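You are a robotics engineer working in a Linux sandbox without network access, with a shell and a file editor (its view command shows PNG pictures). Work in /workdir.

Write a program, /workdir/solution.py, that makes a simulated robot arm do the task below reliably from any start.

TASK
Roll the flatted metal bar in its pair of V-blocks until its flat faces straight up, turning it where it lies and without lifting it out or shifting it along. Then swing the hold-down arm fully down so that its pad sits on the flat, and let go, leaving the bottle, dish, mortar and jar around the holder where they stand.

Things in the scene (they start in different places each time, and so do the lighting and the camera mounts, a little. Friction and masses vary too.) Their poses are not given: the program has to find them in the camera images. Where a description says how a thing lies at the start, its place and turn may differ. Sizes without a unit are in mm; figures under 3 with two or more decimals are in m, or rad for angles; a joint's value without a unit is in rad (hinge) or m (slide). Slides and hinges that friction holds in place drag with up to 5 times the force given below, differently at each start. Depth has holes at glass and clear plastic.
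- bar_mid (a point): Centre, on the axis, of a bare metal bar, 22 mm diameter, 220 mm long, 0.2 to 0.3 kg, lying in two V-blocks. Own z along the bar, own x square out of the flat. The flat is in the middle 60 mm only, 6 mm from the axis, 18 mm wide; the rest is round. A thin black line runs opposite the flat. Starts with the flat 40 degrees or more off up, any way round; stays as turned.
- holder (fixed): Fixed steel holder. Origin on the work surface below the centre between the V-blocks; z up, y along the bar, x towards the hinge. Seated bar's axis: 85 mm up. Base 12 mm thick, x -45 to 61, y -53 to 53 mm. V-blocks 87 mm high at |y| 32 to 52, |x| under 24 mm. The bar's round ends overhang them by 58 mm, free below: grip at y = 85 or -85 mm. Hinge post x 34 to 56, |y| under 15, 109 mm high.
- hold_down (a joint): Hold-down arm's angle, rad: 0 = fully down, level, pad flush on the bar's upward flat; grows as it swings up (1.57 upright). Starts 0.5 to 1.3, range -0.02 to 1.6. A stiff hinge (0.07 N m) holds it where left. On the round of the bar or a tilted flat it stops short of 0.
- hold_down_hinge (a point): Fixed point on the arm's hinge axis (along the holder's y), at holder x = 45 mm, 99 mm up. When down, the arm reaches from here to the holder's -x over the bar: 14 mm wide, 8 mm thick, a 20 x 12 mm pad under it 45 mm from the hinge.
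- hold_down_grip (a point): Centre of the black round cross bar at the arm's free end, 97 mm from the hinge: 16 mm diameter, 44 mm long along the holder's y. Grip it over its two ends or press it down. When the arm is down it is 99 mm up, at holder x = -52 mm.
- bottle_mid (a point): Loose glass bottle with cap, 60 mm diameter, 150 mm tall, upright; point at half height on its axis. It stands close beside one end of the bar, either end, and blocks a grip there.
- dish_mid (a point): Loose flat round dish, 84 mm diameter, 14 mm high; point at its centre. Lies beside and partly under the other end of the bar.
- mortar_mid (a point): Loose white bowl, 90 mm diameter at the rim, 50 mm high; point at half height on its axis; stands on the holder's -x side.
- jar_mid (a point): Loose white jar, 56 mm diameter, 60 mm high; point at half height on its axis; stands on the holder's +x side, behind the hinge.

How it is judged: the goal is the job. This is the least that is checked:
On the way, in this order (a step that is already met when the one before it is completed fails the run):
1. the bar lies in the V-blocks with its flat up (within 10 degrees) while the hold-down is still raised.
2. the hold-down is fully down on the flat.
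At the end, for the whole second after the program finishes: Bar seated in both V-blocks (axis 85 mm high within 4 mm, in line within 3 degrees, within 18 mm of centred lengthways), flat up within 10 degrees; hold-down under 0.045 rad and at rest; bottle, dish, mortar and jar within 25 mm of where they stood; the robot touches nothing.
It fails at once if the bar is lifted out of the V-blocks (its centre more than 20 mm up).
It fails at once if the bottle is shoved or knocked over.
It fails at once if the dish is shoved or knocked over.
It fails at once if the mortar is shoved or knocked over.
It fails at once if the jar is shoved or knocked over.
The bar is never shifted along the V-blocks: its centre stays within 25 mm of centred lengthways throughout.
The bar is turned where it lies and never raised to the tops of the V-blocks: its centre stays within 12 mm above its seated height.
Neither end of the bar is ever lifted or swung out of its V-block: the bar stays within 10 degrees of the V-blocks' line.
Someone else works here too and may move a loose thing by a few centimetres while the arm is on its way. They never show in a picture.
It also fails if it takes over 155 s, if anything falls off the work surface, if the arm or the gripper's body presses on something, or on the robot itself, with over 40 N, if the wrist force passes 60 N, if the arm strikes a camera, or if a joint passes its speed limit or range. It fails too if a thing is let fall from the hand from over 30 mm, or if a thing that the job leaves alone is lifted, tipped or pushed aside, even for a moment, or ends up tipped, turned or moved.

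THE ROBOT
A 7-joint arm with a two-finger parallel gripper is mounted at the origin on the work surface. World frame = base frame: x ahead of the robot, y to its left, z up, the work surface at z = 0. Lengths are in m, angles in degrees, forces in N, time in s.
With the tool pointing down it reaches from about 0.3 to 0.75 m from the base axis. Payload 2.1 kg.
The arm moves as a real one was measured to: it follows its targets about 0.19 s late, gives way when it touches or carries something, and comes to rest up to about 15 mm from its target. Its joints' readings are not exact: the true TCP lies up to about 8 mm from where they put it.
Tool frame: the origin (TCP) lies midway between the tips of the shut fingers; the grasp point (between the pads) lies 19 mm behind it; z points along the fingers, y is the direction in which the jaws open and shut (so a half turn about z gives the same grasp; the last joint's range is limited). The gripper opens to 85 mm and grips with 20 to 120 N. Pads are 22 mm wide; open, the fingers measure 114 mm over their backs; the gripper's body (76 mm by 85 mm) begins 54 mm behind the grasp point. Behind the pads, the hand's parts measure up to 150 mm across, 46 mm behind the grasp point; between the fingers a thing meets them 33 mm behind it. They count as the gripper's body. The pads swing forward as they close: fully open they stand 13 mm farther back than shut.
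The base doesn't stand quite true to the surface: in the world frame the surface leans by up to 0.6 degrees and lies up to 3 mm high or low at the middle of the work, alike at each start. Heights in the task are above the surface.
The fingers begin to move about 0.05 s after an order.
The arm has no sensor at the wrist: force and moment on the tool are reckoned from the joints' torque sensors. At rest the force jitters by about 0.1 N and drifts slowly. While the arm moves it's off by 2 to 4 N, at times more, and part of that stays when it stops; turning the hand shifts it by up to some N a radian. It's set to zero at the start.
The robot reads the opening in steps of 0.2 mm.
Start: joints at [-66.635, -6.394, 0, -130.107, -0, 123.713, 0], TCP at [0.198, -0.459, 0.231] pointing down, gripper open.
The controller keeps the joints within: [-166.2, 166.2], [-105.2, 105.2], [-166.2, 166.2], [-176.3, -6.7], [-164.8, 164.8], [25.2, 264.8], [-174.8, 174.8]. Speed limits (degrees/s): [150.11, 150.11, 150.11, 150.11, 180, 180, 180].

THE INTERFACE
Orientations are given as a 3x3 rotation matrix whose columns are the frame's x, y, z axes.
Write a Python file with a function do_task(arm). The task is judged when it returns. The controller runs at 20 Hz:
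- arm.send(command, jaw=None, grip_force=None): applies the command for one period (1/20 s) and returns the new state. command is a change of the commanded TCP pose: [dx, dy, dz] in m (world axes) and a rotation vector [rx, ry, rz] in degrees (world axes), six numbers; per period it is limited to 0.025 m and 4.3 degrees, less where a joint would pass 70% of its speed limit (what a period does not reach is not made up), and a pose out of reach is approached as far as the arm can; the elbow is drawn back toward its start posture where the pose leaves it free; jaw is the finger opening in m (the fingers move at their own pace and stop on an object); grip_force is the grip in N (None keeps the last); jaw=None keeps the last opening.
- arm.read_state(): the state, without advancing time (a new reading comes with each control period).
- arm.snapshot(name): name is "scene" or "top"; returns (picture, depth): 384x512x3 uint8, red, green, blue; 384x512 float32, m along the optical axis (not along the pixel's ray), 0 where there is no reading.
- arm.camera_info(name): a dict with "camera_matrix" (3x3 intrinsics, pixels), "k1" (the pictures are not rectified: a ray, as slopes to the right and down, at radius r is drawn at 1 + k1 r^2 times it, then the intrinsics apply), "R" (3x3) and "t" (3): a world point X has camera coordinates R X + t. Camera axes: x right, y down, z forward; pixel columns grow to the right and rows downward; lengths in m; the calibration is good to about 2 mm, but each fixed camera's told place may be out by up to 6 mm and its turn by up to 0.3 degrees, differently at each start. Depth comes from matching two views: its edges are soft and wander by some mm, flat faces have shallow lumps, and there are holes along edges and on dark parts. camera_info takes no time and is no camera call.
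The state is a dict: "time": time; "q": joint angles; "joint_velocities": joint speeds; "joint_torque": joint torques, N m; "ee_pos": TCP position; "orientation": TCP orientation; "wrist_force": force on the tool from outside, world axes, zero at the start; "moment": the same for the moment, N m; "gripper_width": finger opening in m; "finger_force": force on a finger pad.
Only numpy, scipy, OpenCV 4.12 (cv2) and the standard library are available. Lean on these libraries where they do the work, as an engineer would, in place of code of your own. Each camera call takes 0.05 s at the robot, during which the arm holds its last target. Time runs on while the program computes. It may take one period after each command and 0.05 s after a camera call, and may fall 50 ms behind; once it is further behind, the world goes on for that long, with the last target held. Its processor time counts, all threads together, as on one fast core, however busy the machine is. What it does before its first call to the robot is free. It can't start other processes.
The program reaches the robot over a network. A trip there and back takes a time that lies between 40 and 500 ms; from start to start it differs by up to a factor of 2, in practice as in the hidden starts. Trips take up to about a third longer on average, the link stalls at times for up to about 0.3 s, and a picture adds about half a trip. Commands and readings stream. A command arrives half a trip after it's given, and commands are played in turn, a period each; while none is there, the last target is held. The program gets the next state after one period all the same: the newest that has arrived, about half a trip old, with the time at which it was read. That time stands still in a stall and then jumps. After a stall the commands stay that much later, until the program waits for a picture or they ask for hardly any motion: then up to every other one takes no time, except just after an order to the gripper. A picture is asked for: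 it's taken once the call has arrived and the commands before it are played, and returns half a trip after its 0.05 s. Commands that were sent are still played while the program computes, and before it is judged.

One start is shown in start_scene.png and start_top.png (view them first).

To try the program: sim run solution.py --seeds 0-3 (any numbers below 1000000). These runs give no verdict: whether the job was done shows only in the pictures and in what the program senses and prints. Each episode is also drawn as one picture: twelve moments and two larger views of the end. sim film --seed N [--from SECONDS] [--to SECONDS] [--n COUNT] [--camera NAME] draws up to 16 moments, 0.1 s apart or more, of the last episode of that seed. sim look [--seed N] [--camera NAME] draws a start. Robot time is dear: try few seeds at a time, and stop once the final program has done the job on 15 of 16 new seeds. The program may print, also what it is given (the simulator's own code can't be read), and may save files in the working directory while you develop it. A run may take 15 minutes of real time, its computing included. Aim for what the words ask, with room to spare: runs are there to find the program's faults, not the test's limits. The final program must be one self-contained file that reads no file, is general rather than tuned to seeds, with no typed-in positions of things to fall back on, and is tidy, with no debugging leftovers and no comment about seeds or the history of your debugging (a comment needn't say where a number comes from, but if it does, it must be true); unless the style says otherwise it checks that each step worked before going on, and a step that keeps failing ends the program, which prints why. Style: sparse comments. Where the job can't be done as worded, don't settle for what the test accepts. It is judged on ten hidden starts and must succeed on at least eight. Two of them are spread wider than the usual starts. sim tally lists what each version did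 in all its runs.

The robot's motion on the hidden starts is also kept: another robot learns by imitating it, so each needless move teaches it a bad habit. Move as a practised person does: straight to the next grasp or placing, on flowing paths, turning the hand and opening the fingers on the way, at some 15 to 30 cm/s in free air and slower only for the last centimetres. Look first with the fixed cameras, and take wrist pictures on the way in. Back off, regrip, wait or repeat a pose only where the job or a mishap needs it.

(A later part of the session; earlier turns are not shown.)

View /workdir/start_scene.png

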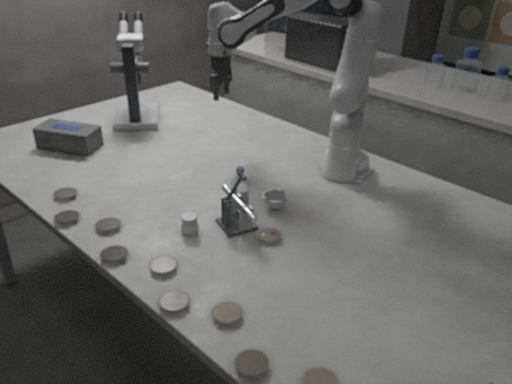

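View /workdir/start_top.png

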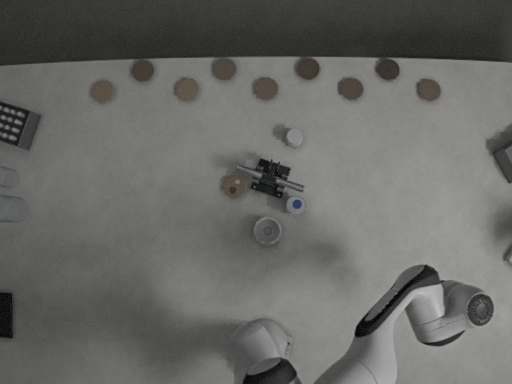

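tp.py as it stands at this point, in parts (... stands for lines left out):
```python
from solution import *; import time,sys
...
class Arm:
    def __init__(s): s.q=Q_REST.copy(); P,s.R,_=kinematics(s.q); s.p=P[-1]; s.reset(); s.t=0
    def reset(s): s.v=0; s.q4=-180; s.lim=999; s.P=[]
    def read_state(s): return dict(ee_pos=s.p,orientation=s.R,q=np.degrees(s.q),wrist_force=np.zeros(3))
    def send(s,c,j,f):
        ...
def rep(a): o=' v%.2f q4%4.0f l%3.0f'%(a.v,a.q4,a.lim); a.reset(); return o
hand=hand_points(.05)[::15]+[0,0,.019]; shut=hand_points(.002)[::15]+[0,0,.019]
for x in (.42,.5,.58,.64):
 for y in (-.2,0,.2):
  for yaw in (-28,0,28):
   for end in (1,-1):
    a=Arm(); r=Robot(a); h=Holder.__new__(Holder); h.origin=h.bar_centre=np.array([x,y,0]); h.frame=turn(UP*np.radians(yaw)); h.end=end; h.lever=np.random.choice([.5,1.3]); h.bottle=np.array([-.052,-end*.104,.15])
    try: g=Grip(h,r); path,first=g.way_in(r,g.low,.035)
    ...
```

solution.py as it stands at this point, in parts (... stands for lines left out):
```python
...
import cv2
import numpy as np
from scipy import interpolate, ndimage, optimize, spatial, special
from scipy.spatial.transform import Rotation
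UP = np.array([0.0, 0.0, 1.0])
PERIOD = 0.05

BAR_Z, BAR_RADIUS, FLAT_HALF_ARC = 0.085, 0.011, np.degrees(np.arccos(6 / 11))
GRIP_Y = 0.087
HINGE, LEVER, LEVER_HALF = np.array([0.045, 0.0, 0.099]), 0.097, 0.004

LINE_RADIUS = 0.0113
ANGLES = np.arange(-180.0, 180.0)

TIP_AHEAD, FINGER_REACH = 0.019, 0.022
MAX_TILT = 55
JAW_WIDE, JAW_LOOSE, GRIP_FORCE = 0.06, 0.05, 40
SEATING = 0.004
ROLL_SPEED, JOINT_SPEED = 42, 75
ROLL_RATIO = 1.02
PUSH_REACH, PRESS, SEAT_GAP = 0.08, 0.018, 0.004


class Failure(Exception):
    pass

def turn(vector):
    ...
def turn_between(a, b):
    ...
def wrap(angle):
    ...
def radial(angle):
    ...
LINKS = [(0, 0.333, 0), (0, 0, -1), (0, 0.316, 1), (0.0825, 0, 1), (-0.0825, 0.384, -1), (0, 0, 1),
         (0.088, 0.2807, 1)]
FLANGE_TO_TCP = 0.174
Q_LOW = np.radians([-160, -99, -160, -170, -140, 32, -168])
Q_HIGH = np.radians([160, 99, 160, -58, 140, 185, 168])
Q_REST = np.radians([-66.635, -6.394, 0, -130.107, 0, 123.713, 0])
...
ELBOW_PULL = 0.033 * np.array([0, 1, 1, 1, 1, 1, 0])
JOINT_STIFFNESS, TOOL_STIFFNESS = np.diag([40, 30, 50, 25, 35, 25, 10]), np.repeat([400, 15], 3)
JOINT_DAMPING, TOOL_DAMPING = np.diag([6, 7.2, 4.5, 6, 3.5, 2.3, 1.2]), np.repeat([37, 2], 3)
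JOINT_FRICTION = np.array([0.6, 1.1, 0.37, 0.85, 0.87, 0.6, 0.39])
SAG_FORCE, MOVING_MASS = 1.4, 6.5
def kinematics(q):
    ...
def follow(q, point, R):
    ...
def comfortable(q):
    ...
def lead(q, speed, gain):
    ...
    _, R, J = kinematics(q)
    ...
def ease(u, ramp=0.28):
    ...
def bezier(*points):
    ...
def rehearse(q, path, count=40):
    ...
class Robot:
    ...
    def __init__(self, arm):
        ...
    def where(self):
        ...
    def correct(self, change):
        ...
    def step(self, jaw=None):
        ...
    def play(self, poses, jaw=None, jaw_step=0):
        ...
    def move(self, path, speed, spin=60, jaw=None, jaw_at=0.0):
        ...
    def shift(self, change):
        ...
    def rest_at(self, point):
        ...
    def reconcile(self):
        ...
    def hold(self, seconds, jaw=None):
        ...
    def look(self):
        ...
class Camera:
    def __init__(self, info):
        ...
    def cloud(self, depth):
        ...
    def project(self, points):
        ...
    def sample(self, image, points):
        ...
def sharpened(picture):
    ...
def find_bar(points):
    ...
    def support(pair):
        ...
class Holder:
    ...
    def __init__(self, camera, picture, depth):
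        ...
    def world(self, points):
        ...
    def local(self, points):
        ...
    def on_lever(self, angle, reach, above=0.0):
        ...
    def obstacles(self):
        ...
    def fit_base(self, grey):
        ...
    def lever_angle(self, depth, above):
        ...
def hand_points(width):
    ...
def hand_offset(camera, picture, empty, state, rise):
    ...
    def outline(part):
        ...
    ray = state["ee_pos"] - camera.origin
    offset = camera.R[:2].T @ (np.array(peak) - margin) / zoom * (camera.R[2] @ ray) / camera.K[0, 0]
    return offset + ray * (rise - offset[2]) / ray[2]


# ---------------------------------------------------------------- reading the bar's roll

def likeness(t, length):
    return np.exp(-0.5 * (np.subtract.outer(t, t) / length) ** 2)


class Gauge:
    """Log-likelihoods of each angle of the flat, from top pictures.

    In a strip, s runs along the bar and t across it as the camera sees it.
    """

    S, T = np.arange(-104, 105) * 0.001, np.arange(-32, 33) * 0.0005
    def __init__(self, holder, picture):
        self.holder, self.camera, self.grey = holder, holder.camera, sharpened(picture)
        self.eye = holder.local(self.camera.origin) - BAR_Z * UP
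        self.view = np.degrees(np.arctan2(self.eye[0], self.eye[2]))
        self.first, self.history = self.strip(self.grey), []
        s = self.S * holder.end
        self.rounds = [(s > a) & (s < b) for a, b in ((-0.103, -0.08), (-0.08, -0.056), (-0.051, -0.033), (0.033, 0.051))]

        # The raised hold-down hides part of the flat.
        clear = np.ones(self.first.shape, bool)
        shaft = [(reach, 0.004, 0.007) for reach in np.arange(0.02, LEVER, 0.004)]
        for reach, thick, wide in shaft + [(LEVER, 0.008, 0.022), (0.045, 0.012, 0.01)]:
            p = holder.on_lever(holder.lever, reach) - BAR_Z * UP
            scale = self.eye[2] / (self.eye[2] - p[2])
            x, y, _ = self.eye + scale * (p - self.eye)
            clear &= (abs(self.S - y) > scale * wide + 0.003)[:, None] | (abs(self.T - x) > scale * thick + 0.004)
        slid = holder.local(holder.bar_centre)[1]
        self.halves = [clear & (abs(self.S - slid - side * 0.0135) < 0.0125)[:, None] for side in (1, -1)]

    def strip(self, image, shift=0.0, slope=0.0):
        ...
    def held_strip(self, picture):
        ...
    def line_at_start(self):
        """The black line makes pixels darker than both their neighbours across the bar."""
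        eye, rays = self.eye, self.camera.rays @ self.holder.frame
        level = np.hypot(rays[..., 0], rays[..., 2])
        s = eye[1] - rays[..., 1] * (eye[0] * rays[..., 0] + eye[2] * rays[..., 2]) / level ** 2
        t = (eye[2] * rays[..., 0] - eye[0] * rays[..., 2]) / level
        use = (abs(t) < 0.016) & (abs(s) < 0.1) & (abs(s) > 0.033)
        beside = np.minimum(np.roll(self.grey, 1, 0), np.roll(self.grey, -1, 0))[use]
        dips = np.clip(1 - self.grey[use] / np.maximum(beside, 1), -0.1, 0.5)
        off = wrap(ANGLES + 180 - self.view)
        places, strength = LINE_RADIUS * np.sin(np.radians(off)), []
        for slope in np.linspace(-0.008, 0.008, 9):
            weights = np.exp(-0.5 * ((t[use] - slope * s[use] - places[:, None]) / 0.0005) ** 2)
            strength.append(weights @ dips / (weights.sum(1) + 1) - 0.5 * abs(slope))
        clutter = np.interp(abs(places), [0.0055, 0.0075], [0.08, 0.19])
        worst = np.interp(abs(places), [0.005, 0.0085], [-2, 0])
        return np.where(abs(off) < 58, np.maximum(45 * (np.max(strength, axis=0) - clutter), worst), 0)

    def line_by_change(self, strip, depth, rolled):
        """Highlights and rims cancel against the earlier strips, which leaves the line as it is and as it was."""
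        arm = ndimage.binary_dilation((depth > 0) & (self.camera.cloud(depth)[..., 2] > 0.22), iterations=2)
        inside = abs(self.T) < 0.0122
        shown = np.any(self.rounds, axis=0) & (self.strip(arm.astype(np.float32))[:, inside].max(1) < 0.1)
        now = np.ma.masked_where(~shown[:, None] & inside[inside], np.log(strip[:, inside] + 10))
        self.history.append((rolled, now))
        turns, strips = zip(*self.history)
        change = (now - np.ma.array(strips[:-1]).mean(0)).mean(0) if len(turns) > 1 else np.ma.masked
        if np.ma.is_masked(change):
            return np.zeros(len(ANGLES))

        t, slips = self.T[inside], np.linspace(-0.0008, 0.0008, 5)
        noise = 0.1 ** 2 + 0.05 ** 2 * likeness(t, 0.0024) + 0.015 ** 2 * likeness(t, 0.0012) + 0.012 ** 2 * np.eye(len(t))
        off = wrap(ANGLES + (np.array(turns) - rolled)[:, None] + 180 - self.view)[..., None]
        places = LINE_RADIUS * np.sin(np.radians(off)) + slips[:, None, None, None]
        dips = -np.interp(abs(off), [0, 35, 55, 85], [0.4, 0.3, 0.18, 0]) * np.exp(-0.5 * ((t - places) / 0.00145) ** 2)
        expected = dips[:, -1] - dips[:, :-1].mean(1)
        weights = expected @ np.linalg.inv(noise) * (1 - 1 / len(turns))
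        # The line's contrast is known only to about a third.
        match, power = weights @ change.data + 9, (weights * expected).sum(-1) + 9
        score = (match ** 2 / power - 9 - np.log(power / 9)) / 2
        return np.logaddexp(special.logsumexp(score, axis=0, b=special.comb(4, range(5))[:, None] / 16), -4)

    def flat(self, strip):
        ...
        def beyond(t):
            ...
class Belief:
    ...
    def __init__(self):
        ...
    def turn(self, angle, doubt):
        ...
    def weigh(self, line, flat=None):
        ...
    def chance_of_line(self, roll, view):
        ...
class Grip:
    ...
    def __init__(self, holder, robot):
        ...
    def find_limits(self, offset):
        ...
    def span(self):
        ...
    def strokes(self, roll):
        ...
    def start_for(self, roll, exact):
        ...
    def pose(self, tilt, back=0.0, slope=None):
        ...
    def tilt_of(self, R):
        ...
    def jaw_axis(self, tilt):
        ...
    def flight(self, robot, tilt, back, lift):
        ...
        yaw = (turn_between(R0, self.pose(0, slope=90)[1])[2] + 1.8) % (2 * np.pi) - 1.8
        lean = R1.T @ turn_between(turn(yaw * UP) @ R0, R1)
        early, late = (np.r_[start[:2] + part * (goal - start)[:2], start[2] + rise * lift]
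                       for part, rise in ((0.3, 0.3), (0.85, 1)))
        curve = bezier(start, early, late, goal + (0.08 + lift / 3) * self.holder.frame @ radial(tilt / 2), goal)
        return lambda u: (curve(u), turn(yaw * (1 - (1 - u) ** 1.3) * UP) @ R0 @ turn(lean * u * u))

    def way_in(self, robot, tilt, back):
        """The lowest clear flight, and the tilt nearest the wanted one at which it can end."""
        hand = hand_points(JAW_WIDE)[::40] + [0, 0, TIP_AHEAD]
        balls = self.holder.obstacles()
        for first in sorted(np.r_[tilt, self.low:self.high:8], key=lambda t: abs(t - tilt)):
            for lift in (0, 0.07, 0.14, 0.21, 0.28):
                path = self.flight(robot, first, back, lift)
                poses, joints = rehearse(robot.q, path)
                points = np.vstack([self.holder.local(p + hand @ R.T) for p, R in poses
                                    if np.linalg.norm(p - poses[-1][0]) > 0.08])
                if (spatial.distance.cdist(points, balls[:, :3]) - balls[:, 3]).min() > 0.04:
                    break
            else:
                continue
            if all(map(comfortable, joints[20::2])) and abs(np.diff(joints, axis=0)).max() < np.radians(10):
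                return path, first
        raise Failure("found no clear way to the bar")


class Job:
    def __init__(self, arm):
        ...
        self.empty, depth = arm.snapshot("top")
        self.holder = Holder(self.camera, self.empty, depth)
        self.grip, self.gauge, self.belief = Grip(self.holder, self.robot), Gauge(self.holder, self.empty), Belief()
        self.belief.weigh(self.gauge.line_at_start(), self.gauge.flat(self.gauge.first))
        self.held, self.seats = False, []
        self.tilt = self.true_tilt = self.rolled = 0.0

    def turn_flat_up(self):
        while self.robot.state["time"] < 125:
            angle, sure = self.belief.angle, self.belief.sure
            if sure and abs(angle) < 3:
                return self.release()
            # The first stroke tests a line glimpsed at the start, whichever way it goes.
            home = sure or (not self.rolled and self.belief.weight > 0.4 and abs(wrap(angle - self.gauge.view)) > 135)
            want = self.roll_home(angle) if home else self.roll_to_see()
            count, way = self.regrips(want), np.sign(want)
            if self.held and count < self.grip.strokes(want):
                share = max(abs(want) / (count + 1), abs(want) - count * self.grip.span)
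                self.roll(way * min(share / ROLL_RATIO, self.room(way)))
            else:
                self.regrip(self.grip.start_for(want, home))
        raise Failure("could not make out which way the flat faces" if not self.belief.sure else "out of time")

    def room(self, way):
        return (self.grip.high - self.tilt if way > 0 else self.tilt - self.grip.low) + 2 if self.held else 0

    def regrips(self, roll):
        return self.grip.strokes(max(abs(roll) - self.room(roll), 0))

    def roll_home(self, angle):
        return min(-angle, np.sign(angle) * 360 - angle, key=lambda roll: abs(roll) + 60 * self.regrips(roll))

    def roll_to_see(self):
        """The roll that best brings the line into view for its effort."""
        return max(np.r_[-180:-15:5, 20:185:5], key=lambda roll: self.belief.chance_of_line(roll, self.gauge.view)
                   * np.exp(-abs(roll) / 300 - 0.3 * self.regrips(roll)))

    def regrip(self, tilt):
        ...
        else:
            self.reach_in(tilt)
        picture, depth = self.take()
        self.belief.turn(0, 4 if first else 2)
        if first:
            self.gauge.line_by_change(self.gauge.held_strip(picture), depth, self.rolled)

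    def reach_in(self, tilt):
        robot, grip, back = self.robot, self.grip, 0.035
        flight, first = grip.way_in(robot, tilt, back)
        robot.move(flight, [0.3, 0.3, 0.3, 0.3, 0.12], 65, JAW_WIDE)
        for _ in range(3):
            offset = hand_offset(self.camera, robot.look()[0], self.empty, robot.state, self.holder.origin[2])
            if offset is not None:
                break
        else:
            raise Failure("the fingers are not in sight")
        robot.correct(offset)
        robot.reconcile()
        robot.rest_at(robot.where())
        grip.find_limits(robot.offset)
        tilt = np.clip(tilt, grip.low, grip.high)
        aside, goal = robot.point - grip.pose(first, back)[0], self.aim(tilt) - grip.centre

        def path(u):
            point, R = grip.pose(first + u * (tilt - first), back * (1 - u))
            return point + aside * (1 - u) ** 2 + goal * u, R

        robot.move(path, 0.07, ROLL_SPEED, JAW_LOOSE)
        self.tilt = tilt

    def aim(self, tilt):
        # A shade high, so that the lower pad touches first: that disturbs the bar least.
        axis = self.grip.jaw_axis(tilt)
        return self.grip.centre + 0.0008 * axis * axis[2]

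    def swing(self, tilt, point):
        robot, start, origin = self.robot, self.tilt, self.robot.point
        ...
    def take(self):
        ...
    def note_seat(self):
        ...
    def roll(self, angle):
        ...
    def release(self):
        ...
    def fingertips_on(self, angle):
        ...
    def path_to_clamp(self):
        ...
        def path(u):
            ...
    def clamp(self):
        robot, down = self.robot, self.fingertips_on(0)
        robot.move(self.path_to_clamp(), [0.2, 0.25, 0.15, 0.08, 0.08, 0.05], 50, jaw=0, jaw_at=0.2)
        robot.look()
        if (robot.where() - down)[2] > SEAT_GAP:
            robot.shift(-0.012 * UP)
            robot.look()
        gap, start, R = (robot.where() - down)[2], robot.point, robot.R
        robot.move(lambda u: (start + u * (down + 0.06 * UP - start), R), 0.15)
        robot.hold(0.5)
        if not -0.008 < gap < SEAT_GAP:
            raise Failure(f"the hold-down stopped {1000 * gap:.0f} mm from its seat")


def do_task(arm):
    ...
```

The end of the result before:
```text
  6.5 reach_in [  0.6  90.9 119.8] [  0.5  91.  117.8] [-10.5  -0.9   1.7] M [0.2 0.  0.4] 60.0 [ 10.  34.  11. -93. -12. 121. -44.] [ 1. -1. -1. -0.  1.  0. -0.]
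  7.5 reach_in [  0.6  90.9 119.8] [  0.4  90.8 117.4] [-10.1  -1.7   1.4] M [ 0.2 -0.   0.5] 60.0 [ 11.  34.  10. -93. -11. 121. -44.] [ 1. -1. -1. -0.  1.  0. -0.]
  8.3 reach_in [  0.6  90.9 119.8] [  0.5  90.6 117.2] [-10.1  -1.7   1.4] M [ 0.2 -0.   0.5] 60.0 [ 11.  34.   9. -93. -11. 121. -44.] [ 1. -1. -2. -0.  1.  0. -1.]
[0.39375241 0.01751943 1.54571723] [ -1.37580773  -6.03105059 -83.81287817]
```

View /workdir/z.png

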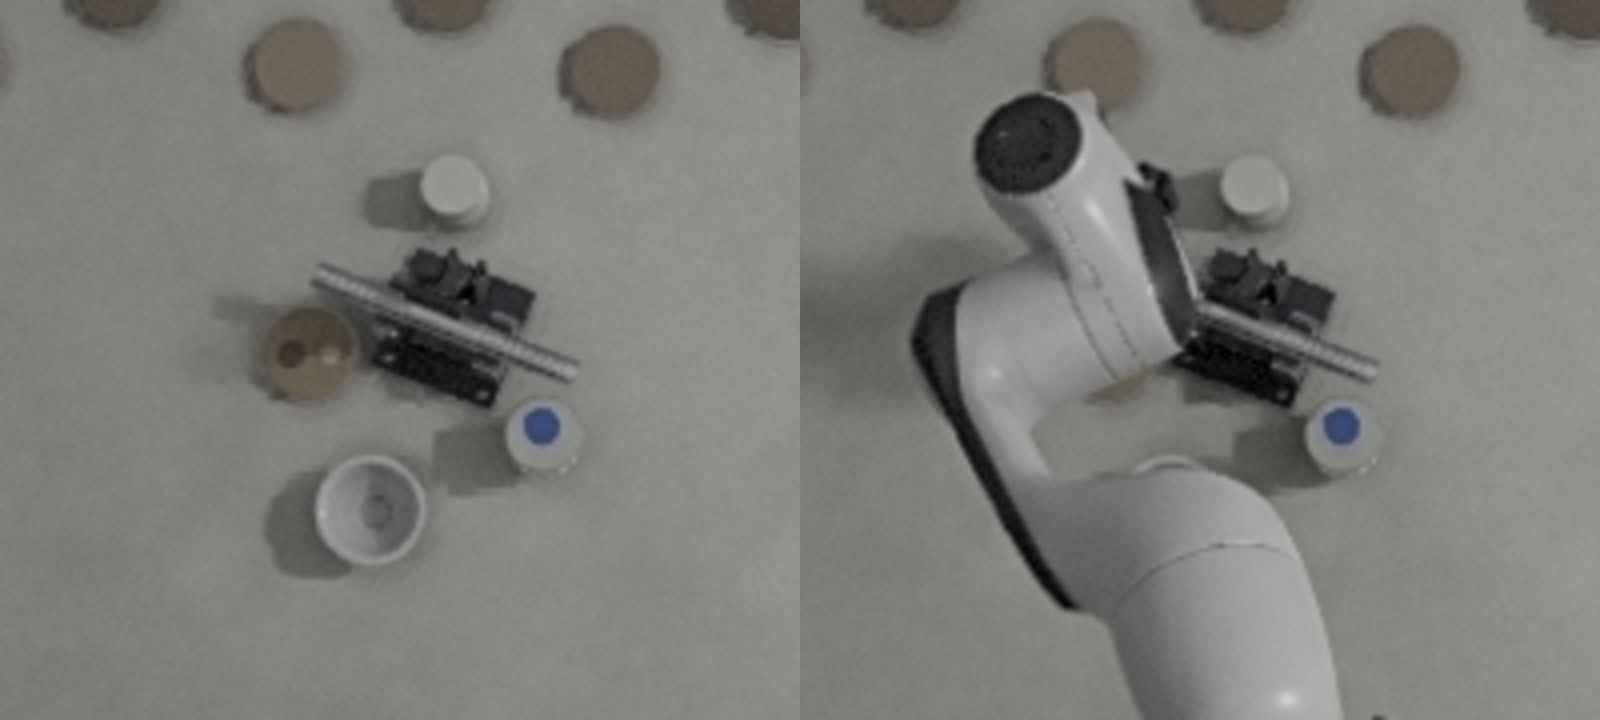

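```bash
cd /workdir && python - <<'E'
s=open('solution.py').read()
def rep(a,b):
    global s
    assert s.count(a)==1,(s.count(a),a); s=s.replace(a,b)
rep("""        s = self.S * holder.end
        self.rounds = [(s > a) & (s < b) for a, b in ((-0.103, -0.08), (-0.08, -0.056), (-0.051, -0.033), (0.033, 0.051))]
""","""        spans = (-0.103, -0.08), (-0.08, -0.056), (-0.051, -0.033), (0.033, 0.051)
        self.rounds = [(self.S * holder.end > a) & (self.S * holder.end < b) for a, b in spans]

        # A bar that lies along the pixel rows shows the line's place only coarsely.
        rows = np.ptp(self.camera.project(holder.world([[0, -0.1, BAR_Z], [0, 0.1, BAR_Z]]))[:, 1])
        self.slip = np.hypot(0.0004, 0.0008 * max(1 - rows / 5, 0))
""")
rep("""        return np.where(abs(off) < 58, np.maximum(45 * (np.max(strength, axis=0) - clutter), worst), 0)
""","""        score = np.where(abs(off) < 58, np.maximum(45 * (np.max(strength, axis=0) - clutter), worst), 0)
        return np.log(ndimage.gaussian_filter1d(np.exp(score), np.degrees(self.slip / LINE_RADIUS), mode="wrap"))
""")
rep("np.linspace(-0.0008, 0.0008, 5)","np.linspace(-2.83, 2.83, 9) * self.slip")
rep("special.comb(4, range(5))[:, None] / 16","special.comb(8, range(9))[:, None] / 256")
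rep("""        noise = 0.1 ** 2 + 0.05 ** 2 * likeness(t, 0.0024) + 0.015 ** 2 * likeness(t, 0.0012) + 0.012 ** 2 * np.eye(len(t))
""","""        noise = sum(size ** 2 * np.exp(-0.5 * ((t - t[:, None]) / length) ** 2) for size, length in SHADING_NOISE)
""")
rep("""def likeness(t, length):
    return np.exp(-0.5 * (np.subtract.outer(t, t) / length) ** 2)


""","")
rep("ANGLES = np.arange(-180.0, 180.0)\n","ANGLES = np.arange(-180.0, 180.0)\n# Changes in log brightness across the bar from picture to picture: (size, correlation length).\nSHADING_NOISE = (0.1, 1), (0.05, 0.0024), (0.015, 0.0012), (0.012, 0.0001)\n")
rep("np.r_[-180:-15:5, 20:185:5]","np.r_[-180:-10:5, 15:185:5]")
rep("""        for first in sorted(np.r_[tilt, self.low:self.high:8], key=lambda t: abs(t - tilt)):
""","""        tilts = np.r_[tilt, self.low:self.high:6]
        for first in sorted(tilts, key=lambda t: abs(t - tilt) + 20 * max(40 - self.exposure(t), 0)):
""")
rep('''    def way_in(self, robot, tilt, back):
        """The lowest clear flight, and the tilt nearest the wanted one at which it can end."""
''','''    def exposure(self, tilt):
        """Angle between the fingers and the camera's ray; at a small one the wrist hides them."""
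        ray = self.centre - self.holder.camera.origin
        return np.degrees(np.arccos(self.pose(tilt)[1][:, 2] @ ray / np.linalg.norm(ray)))

    def way_in(self, robot, tilt, back):
        """The lowest clear flight, and the tilt nearest the wanted one at which it can end in view."""
''')
i=s.index("    def reach_in(self, tilt):"); j=s.index("    def aim(self")
s=s[:i]+'''    def reach_in(self, tilt):
        """Flies to just short of the bar, checks there where the fingers truly are, and slides onto it."""
        robot, grip = self.robot, self.grip
        flight, self.tilt = grip.way_in(robot, tilt)
        robot.move(flight, [0.3, 0.3, 0.3, 0.3, 0.12], 65, JAW_WIDE)
        for other in (max(grip.low, grip.high, key=grip.exposure), None):
            offset = hand_offset(self.camera, robot.look()[0], self.empty, robot.state, self.holder.origin[2])
            if offset is not None:
                break
            if other is None:
                raise Failure("the fingers are not in sight")
            self.swing(other, grip.pose(other, STAND_OFF)[0])
        robot.correct(offset)
        robot.reconcile()
        robot.rest_at(robot.where())
        grip.find_limits(robot.offset)
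        first, self.tilt = self.tilt, np.clip(tilt, grip.low, grip.high)
        aside, goal = robot.point - grip.pose(first, STAND_OFF)[0], self.aim(self.tilt) - grip.centre

        def path(u):
            point, R = grip.pose(first + u * (self.tilt - first), STAND_OFF * (1 - u))
            return point + aside * (1 - u) ** 2 + goal * u, R

        robot.move(path, 0.07, ROLL_SPEED, JAW_LOOSE)

'''+s[j:]
rep("def way_in(self, robot, tilt, back):","def way_in(self, robot, tilt):")
rep("self.flight(robot, first, back, lift)","self.flight(robot, first, STAND_OFF, lift)")
rep("SEATING = 0.004","STAND_OFF, SEATING = 0.035, 0.004")
rep("""mm from its seat")
""","""mm from its seat")
        print(f"Done: flat reckoned {self.belief.angle:+.0f} degrees from up, hold-down {1000 * gap:+.1f} mm from level")
""")
open('solution.py','w').write(s)
E
sed -i 's/g.way_in(r,g.low,.035)/g.way_in(r,0)/; s/h.end=end; h.lever/h.camera=type("C",(),dict(origin=np.array([.39,0,1.55]))); h.end=end; h.lever/; s/out=.fly./out="first %3d ex %2d fly"%(first,g.exposure(first))/' tp.py; python tp.py | cut -c1-85 | awk 'NR%2==0 || /reach|way/'
cat solution.py hx.py full.py > exp.py; sim run exp.py --seeds 23-24
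```

```text
0.42 -0.20 -28 -1 50 -55  55 first   0 ex 49 fly v0.67 q4-126 l 42 | roll v0.58 q4 -7
0.42 -0.20   0 -1 50 -55  48 first   0 ex 51 fly v0.66 q4-101 l 44 | roll v0.52 q4 -5
0.42 -0.20  28 -1 50 -55  32 first   0 ex 50 fly v0.85 q4 -77 l 45 | roll v0.51 q4 -5
0.42  0.00 -28 -1 50 -32  55 first   0 ex 42 fly v0.71 q4-130 l 20 | roll v0.65 q4-11
0.42  0.00   0 -1 50 -55  55 first   0 ex 43 fly v0.55 q4-130 l 33 | roll v0.56 q4 -8
0.42  0.00  28 -1 50 -55  55 first   0 ex 43 fly v0.67 q4-110 l 36 | roll v0.51 q4 -6
0.42  0.20 -28 -1 50 -20  55 first  22 ex 39 fly v0.60 q4-130 l 21 | roll v0.67 q4-13
0.42  0.20   0 -1 50 -55  55 first  23 ex 41 fly v0.57 q4-129 l 26 | roll v0.63 q4-10
0.42  0.20  28 -1 50 -55  55 first  17 ex 41 fly v0.64 q4-108 l 28 | roll v0.57 q4 -7
0.5 -0.20 -28 -1 50 -55  55 first   0 ex 48 fly v0.64 q4-116 l 44 | roll v0.62 q4 -54
0.5 -0.20   0 -1 50 -55  28 first   0 ex 51 fly v0.64 q4 -86 l 46 | roll v0.61 q4 -47
0.5 -0.20  28 -1 74 -55  32 first  29 ex 40 fly v0.88 q4 -55 l 45 | roll v0.50 q4 -56
0.5  0.00 -28 -1 50 -55  55 first   0 ex 41 fly v0.71 q4-130 l 33 | roll v0.66 q4-100
0.5  0.00   0 -1 50 -55  55 first   0 ex 43 fly v0.49 q4-118 l 38 | roll v0.58 q4 -59
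0.5  0.00  28 -1 50 -55  32 first   0 ex 45 fly v0.66 q4 -90 l 40 | roll v0.52 q4 -53
0.5  0.20 -28 -1 50 -24  55 first  24 ex 40 fly v0.58 q4-130 l 27 | roll v0.66 q4-117
0.5  0.20   0 -1 50 -55  55 first  17 ex 40 fly v0.50 q4-118 l 30 | roll v0.61 q4 -81
0.5  0.20  28 -1 50 -55  40 first   5 ex 40 fly v0.57 q4-100 l 32 | roll v0.68 q4 -52
0.58 -0.20 -28 -1 50 -55  36 first   0 ex 47 fly v0.55 q4-104 l 46 | roll v0.62 q4 -5
0.58 -0.20   0 -1 62 -55  12 first   5 ex 40 fly v0.67 q4 -71 l 46 | roll v0.67 q4 -5
0.58 -0.20  28 -1 84 -55  20 first -43 ex 44 fly v0.66 q4-109 l 46 | roll v0.62 q4 -5
0.58  0.00 -28 -1 50 -55  55 first   0 ex 40 fly v0.70 q4-128 l 39 | roll v0.68 q4 -8
0.58  0.00   0 -1 50 -55  36 first   0 ex 43 fly v0.47 q4-102 l 41 | roll v0.69 q4 -5
0.58  0.00  28 -1 74 -55  24 first -43 ex 42 fly v0.70 q4-121 l 40 | roll v0.66 q4 -5
0.58  0.20 -28 -1 50 -12  55 first  26 ex 41 fly v0.51 q4-121 l 32 | roll v0.68 q4 -9
0.58  0.20   0 -1 50 -55  52 first  17 ex 41 fly v0.49 q4 -99 l 34 | roll v0.62 q4 -5
0.58  0.20  28 -1 50 -55  16 first   0 ex 41 fly v0.57 q4 -82 l 35 | roll v0.70 q4 -5
0.64 -0.20 -28 -1 50 -55  24 first   0 ex 46 fly v0.50 q4 -92 l 46 | roll v0.64 q4 -5
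0.64 -0.20   0 -1 62 -55   0 first   0 ex 40 fly v0.80 q4 -56 l 46 | roll v0.74 q4 -5
0.64 -0.20  28 -1 84 -55   4 first -43 ex 42 fly v0.53 q4 -98 l 46 | roll v0.66 q4 -4
0.64  0.00 -28 -1 50 -24  55 first   5 ex 40 fly v0.55 q4-113 l 41 | roll v0.67 q4 -5
0.64  0.00   0 -1 50 -55  20 first   0 ex 44 fly v0.49 q4 -87 l 42 | roll v0.65 q4 -5
0.64  0.00  28 -1 84 -55  16 first -49 ex 42 fly v0.71 q4-117 l 41 | roll v0.72 q4 -4
0.64  0.20 -28 -1 50 -12  55 first  24 ex 41 fly v0.49 q4-110 l 34 | roll v0.69 q4 -8
0.64  0.20   0 -1 50 -44  32 first  10 ex 39 fly v0.46 q4 -91 l 36 | roll v0.66 q4 -5
0.64  0.20  28 -1 50 -55   0 first   0 ex 42 fly v0.82 q4 -56 l 37 | roll v0.71 q4 -4
seed 23: ran (34.7 s, 0.42 s of it while the program computed)
  peaks (forces smoothed over 0.04 s; joint_speed as a share of its limit): {'wrist_N': 11.34, 'joint_speed': 0.43}
  printed:
    origin [0.602 0.118 0.002] yaw -20 end 1.0 lever 1.10 window 84 -55 24
      0.0    look line 141 (7.6) flat -180.0 -> 140.9 +-2.6 SURE
     12.9 took at 21 seat 0.6 looks 3 offset [-2.3 -5.4  1.6]
     16.1    look line 70 (12.1) flat 108.0 -> 69.9 +-2.4 SURE
          (rolled -69 to tilt -49) [ 0.3 89.2 82.6]
     22.5 took at 21 seat 0.2 looks 6 offset [-2.2 -5.5  3.5]
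     25.8    look line -3 (5.2) flat -7.0 -> -2.0 +-2.2 SURE
          (rolled -69 to tilt -48) [ 0.9 89.1 84.4]
    Done: flat reckoned -2 degrees from up, hold-down +1.1 mm from level
    clamp tip [-25.7   0.8 107.1] F [-14.2  -3.2  12. ]
     33.0 maxF 19.0
    f_602_618
seed 24: ran (39.27 s, 0.31 s of it while the program computed)
  peaks (forces smoothed over 0.04 s; joint_speed as a share of its limit): {'wrist_N': 16.3, 'joint_speed': 0.43}
  printed:
    origin [ 0.481  0.076 -0.007] yaw 1 end 1.0 lever 0.90 window 50 -55 55
      0.0    look line 157 (11.4) flat 94.0 -> 157.2 +-4.2 
      9.5 took at 39 seat -0.5 looks 2 offset [-11.1  11.5  -6.8]
     13.0    look line 78 (21.4) flat 83.0 -> 78.3 +-3.3 
          (rolled -77 to tilt -38) [-0.2 88.  83.7]
     16.5    look line 157 (6.3) flat 95.0 -> 158.2 +-2.7 SURE
          (rolled 78 to tilt 41) [-1.3 86.3 83.6]
     20.0    look line 78 (14.2) flat 83.0 -> 78.2 +-2.4 SURE
          (rolled -78 to tilt -37) [-0.2 88.  83.6]
     27.0 took at 39 seat -0.3 looks 5 offset [-10.4  11.5  -6.2]
     30.5    look line -1 (1.7) flat 5.0 -> -0.4 +-2.8 SURE
          (rolled -77 to tilt -38) [-0.7 87.9 85.3]
    Done: flat reckoned -0 degrees from up, hold-down -0.7 mm from level
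    clamp tip [-28.    0.8 105.3] F [-4.6 -0.9 15.3]
     37.5 maxF 27.3
    f_481_576
seed 23 drawn, picture: /workdir/pics/film_49_23.png
seed 24 drawn, picture: /workdir/pics/film_49_24.png
2 run
```

```bash
cd /workdir && python - <<'E'
s=open('solution.py').read()
i=s.index("    def turn_flat_up(self):"); j=s.index("    def room(self")
s=s[:i]+'''    def turn_flat_up(self):
        """Only the line tells the angle well, so the bar is first rolled until that has been seen."""
        belief = self.belief
        while self.robot.state["time"] < 125:
            if belief.sure and abs(belief.angle) < 3:
                return self.release()
            glimpsed = belief.weight > (0.9 if self.rolled else 0.4) and abs(wrap(belief.angle - self.gauge.view)) > 140
            home = belief.sure or glimpsed
            want = self.roll_home(belief.angle) if home else self.roll_to_see()
            count, way = self.regrips(want), np.sign(want)
            if self.held and count < self.grip.strokes(want):
                share = max(abs(want) / (count + 1), abs(want) - count * self.grip.span)
                if glimpsed and not belief.sure:
                    share = SECOND_LOOK
                self.roll(way * min(share / ROLL_RATIO, self.room(way)))
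            else:
                self.regrip(self.grip.start_for(want, home))
        raise Failure("out of time" if belief.sure else "could not make out which way the flat faces")

'''+s[j:]
s=s.replace("ROLL_RATIO = 1.02","ROLL_RATIO, SECOND_LOOK = 1.02, 24")
open('solution.py','w').write(s)
E
awk 'length>120{print FILENAME": "FNR}' solution.py; sed -n '1,215p' solution.py; sed -n '/^# -.*gripping/,$p' solution.py
```

```text
solution.py: 436
solution.py: 799
solution.py: 823
"""Roll a flatted bar flat-up in its V-blocks, then press the hold-down onto the flat.

Angles about the bar are in degrees from straight up, positive towards the hinge.
"""
import cv2
import numpy as np
from scipy import interpolate, ndimage, optimize, spatial, special
from scipy.spatial.transform import Rotation

UP = np.array([0.0, 0.0, 1.0])
PERIOD = 0.05

BAR_Z, BAR_RADIUS, FLAT_HALF_ARC = 0.085, 0.011, np.degrees(np.arccos(6 / 11))
GRIP_Y = 0.087
HINGE, LEVER, LEVER_HALF = np.array([0.045, 0.0, 0.099]), 0.097, 0.004

LINE_RADIUS = 0.0113
ANGLES = np.arange(-180.0, 180.0)
# Changes in log brightness across the bar from picture to picture: (size, correlation length).
SHADING_NOISE = (0.1, 1), (0.05, 0.0024), (0.015, 0.0012), (0.012, 0.0001)

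TIP_AHEAD, FINGER_REACH = 0.019, 0.022
MAX_TILT = 55
JAW_WIDE, JAW_LOOSE, GRIP_FORCE = 0.06, 0.05, 40
STAND_OFF, SEATING = 0.035, 0.004
ROLL_SPEED, JOINT_SPEED = 42, 75
ROLL_RATIO, SECOND_LOOK = 1.02, 24
PUSH_REACH, PRESS, SEAT_GAP = 0.08, 0.018, 0.004


class Failure(Exception):
    pass


def turn(vector):
    return Rotation.from_rotvec(vector).as_matrix()


def turn_between(a, b):
    return Rotation.from_matrix(b @ a.T).as_rotvec()


def wrap(angle):
    return (angle + 180) % 360 - 180


def radial(angle):
    return np.array([np.sin(np.radians(angle)), 0.0, np.cos(np.radians(angle))])


# ---------------------------------------------------------------- the arm

# Modified DH rows (a, d, sin alpha); the last reaches to the TCP.
LINKS = [(0, 0.333, 0), (0, 0, -1), (0, 0.316, 1), (0.0825, 0, 1), (-0.0825, 0.384, -1), (0, 0, 1),
         (0.088, 0.2807, 1)]
FLANGE_TO_TCP = 0.174
Q_LOW = np.radians([-160, -99, -160, -170, -140, 32, -168])
Q_HIGH = np.radians([160, 99, 160, -58, 140, 185, 168])
Q_REST = np.radians([-66.635, -6.394, 0, -130.107, 0, 123.713, 0])

# Model of the arm's controller, matched to logged free-air motion.
ELBOW_PULL = 0.033 * np.array([0, 1, 1, 1, 1, 1, 0])
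JOINT_STIFFNESS, TOOL_STIFFNESS = np.diag([40, 30, 50, 25, 35, 25, 10]), np.repeat([400, 15], 3)
JOINT_DAMPING, TOOL_DAMPING = np.diag([6, 7.2, 4.5, 6, 3.5, 2.3, 1.2]), np.repeat([37, 2], 3)
JOINT_FRICTION = np.array([0.6, 1.1, 0.37, 0.85, 0.87, 0.6, 0.39])
SAG_FORCE, MOVING_MASS = 1.4, 6.5


def kinematics(q):
    """Link origins, tool orientation and Jacobian."""
    pose, frames = np.eye(4), []
    for (a, d, sa), c, s in zip(LINKS, np.cos(q), np.sin(q)):
        ca = 1 - abs(sa)
        pose = pose @ [[c, -s, 0, a], [s * ca, c * ca, -sa, -sa * d], [s * sa, c * sa, ca, ca * d], [0, 0, 0, 1]]
        frames.append(pose)
    axes, places = np.array(frames)[:, :3, 2:].transpose(2, 0, 1)
    return places, pose[:3, :3], np.hstack([np.cross(axes, places[-1] - places), axes]).T


def follow(q, point, R):
    """One period of the controller's inverse kinematics, for a grasp point."""
    places, now, J = kinematics(q)
    miss = np.r_[point + TIP_AHEAD * R[:, 2] - places[-1], turn_between(now, R)]
    pull = ELBOW_PULL * (Q_REST - q)
    return q + pull + J.T @ np.linalg.solve(J @ J.T + 1e-5 * np.eye(6), miss - J @ pull)


def comfortable(q):
    wrist = kinematics(q)[0][5]
    return (q > Q_LOW).all() and (q < Q_HIGH).all() and np.hypot(*wrist[:2]) > 0.27 and wrist[2] > 0.16


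def lead(q, speed, gain):
    """How far the target must run ahead for the soft arm to stay on its path."""
    _, R, J = kinematics(q)
    flange = J.copy()
    flange[:3] += np.cross(FLANGE_TO_TCP * R[:, 2], J[3:].T).T
    stiffness = flange.T * TOOL_STIFFNESS @ flange + JOINT_STIFFNESS
    damping = flange.T * TOOL_DAMPING @ flange + JOINT_DAMPING
    drag = damping @ speed + JOINT_FRICTION * np.tanh(speed / 0.02) + SAG_FORCE * J[2]
    return J @ np.linalg.solve(stiffness, drag + MOVING_MASS * flange[:3].T @ flange[:3] @ gain)


def ease(u, ramp=0.28):
    if u > 0.5:
        return 1 - ease(1 - u, ramp)
    if u < ramp:
        return (u - ramp / np.pi * np.sin(np.pi * u / ramp)) / 2 / (1 - ramp)
    return (u - ramp / 2) / (1 - ramp)


def bezier(*points):
    n = len(points) - 1
    return lambda u: special.comb(n, range(n + 1)) * u ** np.arange(n + 1) * (1 - u) ** np.arange(n, -1, -1) @ points


def rehearse(q, path, count=40):
    """Poses along path(0..1) and the joint angles that the arm would take there."""
    poses, joints = [path(u) for u in np.linspace(0, 1, count + 1)], []
    for pose in poses:
        q = follow(q, *pose)
        joints.append(q)
    return poses, np.array(joints)


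class Robot:
    """Moves the grasp point, in the world as the top camera sees it."""

    def __init__(self, arm):
        self.arm, self.state = arm, arm.read_state()
        self.sent = self.state["ee_pos"], self.state["orientation"]
        self.q = self.q_sent = np.radians(self.state["q"])
        self.offset, self.speed, self.gain = np.zeros(3), np.zeros(7), np.zeros(7)
        self.point, self.R = self.where(), self.state["orientation"]

    def where(self):
        return self.state["ee_pos"] - TIP_AHEAD * self.state["orientation"][:, 2] + self.offset

    def correct(self, change):
        self.offset, self.point = self.offset + change, self.point + change

    def step(self, jaw=None):
        q = follow(self.q, self.point - self.offset, self.R)
        speed = (q - self.q) / PERIOD
        self.gain = (self.gain + (speed - self.speed) / PERIOD) / 2
        self.q, self.speed, ahead = q, speed, lead(q, speed, self.gain)
        shift = self.point - self.offset + TIP_AHEAD * self.R[:, 2] + ahead[:3] - self.sent[0]
        spin = turn_between(self.sent[1], turn(ahead[3:]) @ self.R)

        # What the controller cuts from a command is lost, so stay within its limits and catch up later.
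        R = turn(spin) @ self.sent[1]
        stride = follow(self.q_sent, self.sent[0] + shift - TIP_AHEAD * R[:, 2], R) - self.q_sent
        over = max(1, np.linalg.norm(shift) / 0.024, np.linalg.norm(spin) / 0.073, abs(stride).max() / 0.08)
        shift, spin, self.q_sent = shift / over, spin / over, self.q_sent + stride / over
        self.sent = self.sent[0] + shift, turn(spin) @ self.sent[1]
        self.state = self.arm.send(np.r_[shift, np.degrees(spin)], jaw, None if jaw is None else GRIP_FORCE)

    def play(self, poses, jaw=None, jaw_step=0):
        before = self.state["wrist_force"]
        for i, (self.point, self.R) in enumerate(poses):
            self.step(jaw if i == jaw_step else None)
            if np.linalg.norm(self.state["wrist_force"] - before) > 38:
                raise Failure("the hand is pressing on something")

    def move(self, path, speed, spin=60, jaw=None, jaw_at=0.0):
        """Runs along path(0..1) within speed (m/s; several values are spread along it) and spin (degrees/s)."""
        poses, joints = rehearse(self.q, path)
        us = np.linspace(0, 1, len(poses))
        speeds = np.interp(us[1:], np.linspace(0, 1, np.size(speed)), np.atleast_1d(speed))
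        costs = np.max([np.linalg.norm(np.diff([p for p, _ in poses], axis=0), axis=1) / speeds,
                        [np.linalg.norm(turn_between(a[1], b[1])) / np.radians(spin) for a, b in zip(poses, poses[1:])],
                        np.degrees(abs(np.diff(joints, axis=0)).max(1)) / JOINT_SPEED], axis=0)
        clock = np.r_[0, np.cumsum(ndimage.gaussian_filter1d(costs, 1.5) + 1e-9)]
        count = int(np.ceil(max(clock[-1] / 0.72, 0.3) / PERIOD))
        us = interpolate.PchipInterpolator(clock / clock[-1], us)([ease(i / count) for i in range(1, count + 1)])
        self.play(map(path, us.clip(0, 1)), jaw, np.searchsorted(us, jaw_at))

    def shift(self, change):
        start, R = self.point, self.R
        self.play((start + ease(u, 0.5) * change, R) for u in np.arange(1, 9) / 8)

    def rest_at(self, point):
        """Lets the next move start from where friction has stopped the arm."""
        self.point, self.q = point, follow(self.q, point - self.offset, self.R)

    def reconcile(self):
        """The controller drops motion that it can't make; a free hand at rest shows whether it has."""
        R = self.state["orientation"]
        lost = np.linalg.norm(self.where() - self.point) > 0.007 or np.linalg.norm(turn_between(R, self.R)) > 0.05
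        if lost:
            self.sent, self.R = (self.state["ee_pos"], R), R
            self.q = self.q_sent = np.radians(self.state["q"])
            self.rest_at(self.where())
        return lost

    def hold(self, seconds, jaw=None):
        self.play([(self.point, self.R)] * round(seconds / PERIOD), jaw)

    def look(self):
        self.hold(0.15)
        view = self.arm.snapshot("top")
        self.state = self.arm.read_state()
        return view


# ---------------------------------------------------------------- finding things

class Camera:
    def __init__(self, info):
        self.K, self.k1 = np.array(info["camera_matrix"]), info["k1"]
        self.R, self.t = np.array(info["R"]), np.array(info["t"])
        self.origin = -self.R.T @ self.t
        pixels = np.mgrid[:384, :512][::-1].reshape(2, -1).T.astype(float)
        slopes = cv2.undistortPoints(pixels[:, None], self.K, np.array([self.k1, 0, 0, 0]))
        self.rays = np.dstack([slopes.reshape(384, 512, 2), np.ones((384, 512))]) @ self.R
# ---------------------------------------------------------------- gripping and rolling

class Grip:
    """Hand poses on the bar's free end. Leaning out over that end leaves the bar in view."""

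    def __init__(self, holder, robot):
        self.holder = holder
        slid = np.clip(holder.local(holder.bar_centre)[1] * holder.end, -0.002, 0.006)
        self.centre = holder.world([0, holder.end * (GRIP_Y + slid), BAR_Z])
        options = []
        for self.slope in (50, 62, 74, 84):
            self.low = self.high = 0
            for middle in (0, 25, -25):
                q = rehearse(robot.q, self.flight(robot, middle, 0, 0.05), 25)[1][-1]
                if comfortable(q):
                    self.anchor = middle, q
                    self.find_limits(robot.offset)
                    break
            if self.span > 0:
                options.append((min(self.span, 84) - 0.6 * self.slope, self.slope, self.low, self.high, self.anchor))
            if self.span >= 84:
                break
        if not options:
            raise Failure("the bar is out of reach")
        _, self.slope, self.low, self.high, self.anchor = max(options)

    def find_limits(self, offset):
        """The run of tilts that the arm can take with room in its joints."""
        limits = []
        for way in (-1, 1):
            tilt, q = self.anchor
            for trial in np.r_[tilt + 4 * way:way * MAX_TILT:4 * way, way * MAX_TILT]:
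                last, (point, R) = q, self.pose(trial)
                for _ in range(3):
                    q = follow(q, point - offset, R)
                if not comfortable(q) or abs(q - last).max() > np.radians(12):
                    break
                tilt = trial
            limits.append(tilt)
        if limits[1] - limits[0] >= 30:
            self.low, self.high = limits

    @property
    def span(self):
        return self.high - self.low - 6

    def strokes(self, roll):
        return int(np.ceil(abs(roll) / self.span))

    def start_for(self, roll, exact):
        """Closing on the bar rolls it least at a steep tilt; a roll to look leaves room to roll back."""
        way, size = np.sign(roll), abs(roll) / self.strokes(roll)
        middle = way * (min(size / 2 - 35, 0) if exact else max(40 - size / 2, 0))
        return np.clip(middle, self.low + size / 2 + 3, self.high - size / 2 - 3) - way * size / 2

    def pose(self, tilt, back=0.0, slope=None):
        slope, end = np.radians(slope or self.slope), self.holder.end
        y, z = np.array([end, 0, 0]), -np.array([0, end * np.cos(slope), np.sin(slope)])
        R = self.holder.frame @ turn([0, np.radians(tilt), 0]) @ np.c_[np.cross(y, z), y, z]
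        return self.centre - back * R[:, 2], R

    def tilt_of(self, R):
        x, _, z = self.holder.end * R[:, 1] @ self.holder.frame
        return np.degrees(np.arctan2(-z, x))

    def jaw_axis(self, tilt):
        return self.holder.frame @ radial(tilt + 90)

    def flight(self, robot, tilt, back, lift):
        """Path from the start to beside the bar, arching by lift."""
        start, R0 = robot.point, robot.R
        goal, R1 = self.pose(tilt, back)
        yaw = (turn_between(R0, self.pose(0, slope=90)[1])[2] + 1.8) % (2 * np.pi) - 1.8
        lean = R1.T @ turn_between(turn(yaw * UP) @ R0, R1)
        early, late = (np.r_[start[:2] + part * (goal - start)[:2], start[2] + rise * lift]
                       for part, rise in ((0.3, 0.3), (0.85, 1)))
        curve = bezier(start, early, late, goal + (0.08 + lift / 3) * self.holder.frame @ radial(tilt / 2), goal)
        return lambda u: (curve(u), turn(yaw * (1 - (1 - u) ** 1.3) * UP) @ R0 @ turn(lean * u * u))

    def exposure(self, tilt):
        """Angle between the fingers and the camera's ray; at a small one the wrist hides them."""
        ray = self.centre - self.holder.camera.origin
        return np.degrees(np.arccos(self.pose(tilt)[1][:, 2] @ ray / np.linalg.norm(ray)))

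    def way_in(self, robot, tilt):
        """The lowest clear flight, and the tilt nearest the wanted one at which it can end in view."""
        hand = hand_points(JAW_WIDE)[::40] + [0, 0, TIP_AHEAD]
        balls = self.holder.obstacles()
        tilts = np.r_[tilt, self.low:self.high:6]
        for first in sorted(tilts, key=lambda t: abs(t - tilt) + 20 * max(40 - self.exposure(t), 0)):
            for lift in (0, 0.07, 0.14, 0.21, 0.28):
                path = self.flight(robot, first, STAND_OFF, lift)
                poses, joints = rehearse(robot.q, path)
                points = np.vstack([self.holder.local(p + hand @ R.T) for p, R in poses
                                    if np.linalg.norm(p - poses[-1][0]) > 0.08])
                if (spatial.distance.cdist(points, balls[:, :3]) - balls[:, 3]).min() > 0.04:
                    break
            else:
                continue
            if all(map(comfortable, joints[20::2])) and abs(np.diff(joints, axis=0)).max() < np.radians(10):
                return path, first
        raise Failure("found no clear way to the bar")


class Job:
    def __init__(self, arm):
        self.robot, self.camera = Robot(arm), Camera(arm.camera_info("top"))
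        self.empty, depth = arm.snapshot("top")
        self.holder = Holder(self.camera, self.empty, depth)
        self.grip, self.gauge, self.belief = Grip(self.holder, self.robot), Gauge(self.holder, self.empty), Belief()
        self.belief.weigh(self.gauge.line_at_start(), self.gauge.flat(self.gauge.first))
        self.held, self.seats = False, []
        self.tilt = self.true_tilt = self.rolled = 0.0

    def turn_flat_up(self):
        """Only the line tells the angle well, so the bar is first rolled until that has been seen."""
        belief = self.belief
        while self.robot.state["time"] < 125:
            if belief.sure and abs(belief.angle) < 3:
                return self.release()
            glimpsed = belief.weight > (0.9 if self.rolled else 0.4) and abs(wrap(belief.angle - self.gauge.view)) > 140
            home = belief.sure or glimpsed
            want = self.roll_home(belief.angle) if home else self.roll_to_see()
            count, way = self.regrips(want), np.sign(want)
            if self.held and count < self.grip.strokes(want):
                share = max(abs(want) / (count + 1), abs(want) - count * self.grip.span)
                if glimpsed and not belief.sure:
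                    share = SECOND_LOOK
                self.roll(way * min(share / ROLL_RATIO, self.room(way)))
            else:
                self.regrip(self.grip.start_for(want, home))
        raise Failure("out of time" if belief.sure else "could not make out which way the flat faces")

    def room(self, way):
        return (self.grip.high - self.tilt if way > 0 else self.tilt - self.grip.low) + 2 if self.held else 0

    def regrips(self, roll):
        return self.grip.strokes(max(abs(roll) - self.room(roll), 0))

    def roll_home(self, angle):
        return min(-angle, np.sign(angle) * 360 - angle, key=lambda roll: abs(roll) + 60 * self.regrips(roll))

    def roll_to_see(self):
        """The roll that best brings the line into view for its effort."""
        return max(np.r_[-180:-10:5, 15:185:5], key=lambda roll: self.belief.chance_of_line(roll, self.gauge.view)
                   * np.exp(-abs(roll) / 300 - 0.3 * self.regrips(roll)))

    def regrip(self, tilt):
        first = not self.held
        if self.held:
            self.release()
            self.swing(tilt, self.aim(tilt))
        else:
            self.reach_in(tilt)
        picture, depth = self.take()
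        self.belief.turn(0, 4 if first else 2)
        if first:
            self.gauge.line_by_change(self.gauge.held_strip(picture), depth, self.rolled)

    def reach_in(self, tilt):
        """Flies to just short of the bar, checks there where the fingers truly are, and slides onto it."""
        robot, grip = self.robot, self.grip
        flight, self.tilt = grip.way_in(robot, tilt)
        robot.move(flight, [0.3, 0.3, 0.3, 0.3, 0.12], 65, JAW_WIDE)
        for other in (max(grip.low, grip.high, key=grip.exposure), None):
            offset = hand_offset(self.camera, robot.look()[0], self.empty, robot.state, self.holder.origin[2])
            if offset is not None:
                break
            if other is None:
                raise Failure("the fingers are not in sight")
            self.swing(other, grip.pose(other, STAND_OFF)[0])
        robot.correct(offset)
        robot.reconcile()
        robot.rest_at(robot.where())
        grip.find_limits(robot.offset)
        first, self.tilt = self.tilt, np.clip(tilt, grip.low, grip.high)
        aside, goal = robot.point - grip.pose(first, STAND_OFF)[0], self.aim(self.tilt) - grip.centre

        def path(u):
            point, R = grip.pose(first + u * (self.tilt - first), STAND_OFF * (1 - u))
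            return point + aside * (1 - u) ** 2 + goal * u, R

        robot.move(path, 0.07, ROLL_SPEED, JAW_LOOSE)

    def aim(self, tilt):
        # A shade high, so that the lower pad touches first: that disturbs the bar least.
        axis = self.grip.jaw_axis(tilt)
        return self.grip.centre + 0.0008 * axis * axis[2]

    def swing(self, tilt, point):
        robot, start, origin = self.robot, self.tilt, self.robot.point
        robot.move(lambda u: (origin + u * (point - origin), self.grip.pose(start + u * (tilt - start))[1]),
                   0.05, ROLL_SPEED)
        self.tilt = tilt

    def take(self):
        """Centres the jaws, since an off-centre grip rolls the bar, then closes and seats it."""
        robot, axis = self.robot, self.grip.jaw_axis(self.tilt)
        slack = np.interp(abs(self.tilt), [10, 40], [0.0012, 0.0022])
        for attempt in range(5):
            robot.look()
            miss = (self.aim(self.tilt) - robot.where()) @ axis
            if robot.reconcile():
                start, R, spin = robot.point, robot.R, turn_between(robot.R, self.grip.pose(self.tilt)[1])
                robot.move(lambda u: (start + u * (self.aim(self.tilt) - start), turn(u * spin) @ R), 0.03, 20)
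            elif abs(miss) < slack + 0.0005 * attempt:
                break
            else:
                if not attempt:
                    robot.rest_at(robot.point - miss * axis)
                robot.shift(miss * axis)
        else:
            raise Failure("the hand does not get to the bar")
        robot.hold(0.4, jaw=0)
        robot.shift(self.grip.centre - SEATING * UP - robot.point)
        view = robot.look()
        self.note_seat()
        self.held = True
        return view

    def note_seat(self):
        if abs(self.robot.state["gripper_width"] - 2 * BAR_RADIUS) > 0.004:
            raise Failure("the bar is not between the fingers")
        self.true_tilt = self.grip.tilt_of(self.robot.state["orientation"])
        axis = self.grip.jaw_axis(self.true_tilt)
        self.seats.append(np.r_[axis, (self.robot.where() - self.grip.centre) @ axis])

    def roll(self, angle):
        before = self.true_tilt
        self.swing(self.tilt + angle, self.robot.point)
        picture, depth = self.robot.look()
        self.note_seat()
        if abs(self.true_tilt - self.tilt) > 15:
            raise Failure("the bar does not turn")
        turned, strip = ROLL_RATIO * (self.true_tilt - before), self.gauge.held_strip(picture)
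        self.rolled += turned
        self.belief.turn(turned, 1)
        self.belief.weigh(self.gauge.line_by_change(strip, depth, self.rolled), self.gauge.flat(strip))

    def release(self):
        """Lets go, and learns where the bar's axis is from where the held bar kept the hand."""
        self.robot.hold(0.25, jaw=JAW_LOOSE)
        seats, doubt = np.array(self.seats), np.diag([1.5, 1.5, 4.0]) ** 2
        axes, misses = seats[:, :3], seats[:, 3]
        self.robot.correct(-doubt @ axes.T @ np.linalg.solve(axes @ doubt @ axes.T + np.eye(len(seats)), misses))
        self.held, self.seats = False, []

    def fingertips_on(self, angle):
        """The grasp point at which the shut, upright fingers' edge meets the hold-down's back."""
        return self.holder.world(self.holder.on_lever(angle, PUSH_REACH, LEVER_HALF) + [0.0075, 0, FINGER_REACH])

    def path_to_clamp(self):
        """Off the bar, round behind the hold-down, down along its arc and on into a press."""
        holder, grip, start, first = self.holder, self.grip, self.robot.point, self.holder.lever + 0.22
        behind, normal = self.fingertips_on(first), holder.frame @ radial(np.degrees(first))
        curve = bezier(start, start + 0.04 * holder.frame @ radial(0.9 * self.tilt), start + 0.11 * UP,
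                       behind + 0.045 * normal + 0.05 * holder.end * holder.frame[:, 1], behind + 0.032 * normal, behind)

        def path(u):
            lean = max(1 - u / 0.5, 0) ** 1.6
            R = grip.pose(lean * self.tilt, slope=90 + lean * (grip.slope - 90))[1]
            if u < 0.6:
                return curve(u / 0.6), R
            angle = np.interp(u, [0.6, 1], [first, -PRESS / PUSH_REACH])
            return self.fingertips_on(max(angle, 0)) + min(angle, 0) * PUSH_REACH * UP, R

        return path

    def clamp(self):
        robot, down = self.robot, self.fingertips_on(0)
        robot.move(self.path_to_clamp(), [0.2, 0.25, 0.15, 0.08, 0.08, 0.05], 50, jaw=0, jaw_at=0.2)
        robot.look()
        if (robot.where() - down)[2] > SEAT_GAP:
            robot.shift(-0.012 * UP)
            robot.look()
        gap, start, R = (robot.where() - down)[2], robot.point, robot.R
        robot.move(lambda u: (start + u * (down + 0.06 * UP - start), R), 0.15)
        robot.hold(0.5)
        if not -0.008 < gap < SEAT_GAP:
            raise Failure(f"the hold-down stopped {1000 * gap:.0f} mm from its seat")
        print(f"Done: flat reckoned {self.belief.angle:+.0f} degrees from up, hold-down {1000 * gap:+.1f} mm from level")


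def do_task(arm):
    job = None
    try:
        job = Job(arm)
        job.turn_flat_up()
        job.clamp()
    except Failure as reason:
        print("Stopped:", reason)
        if job and job.held:
            job.robot.step(JAW_LOOSE)
```

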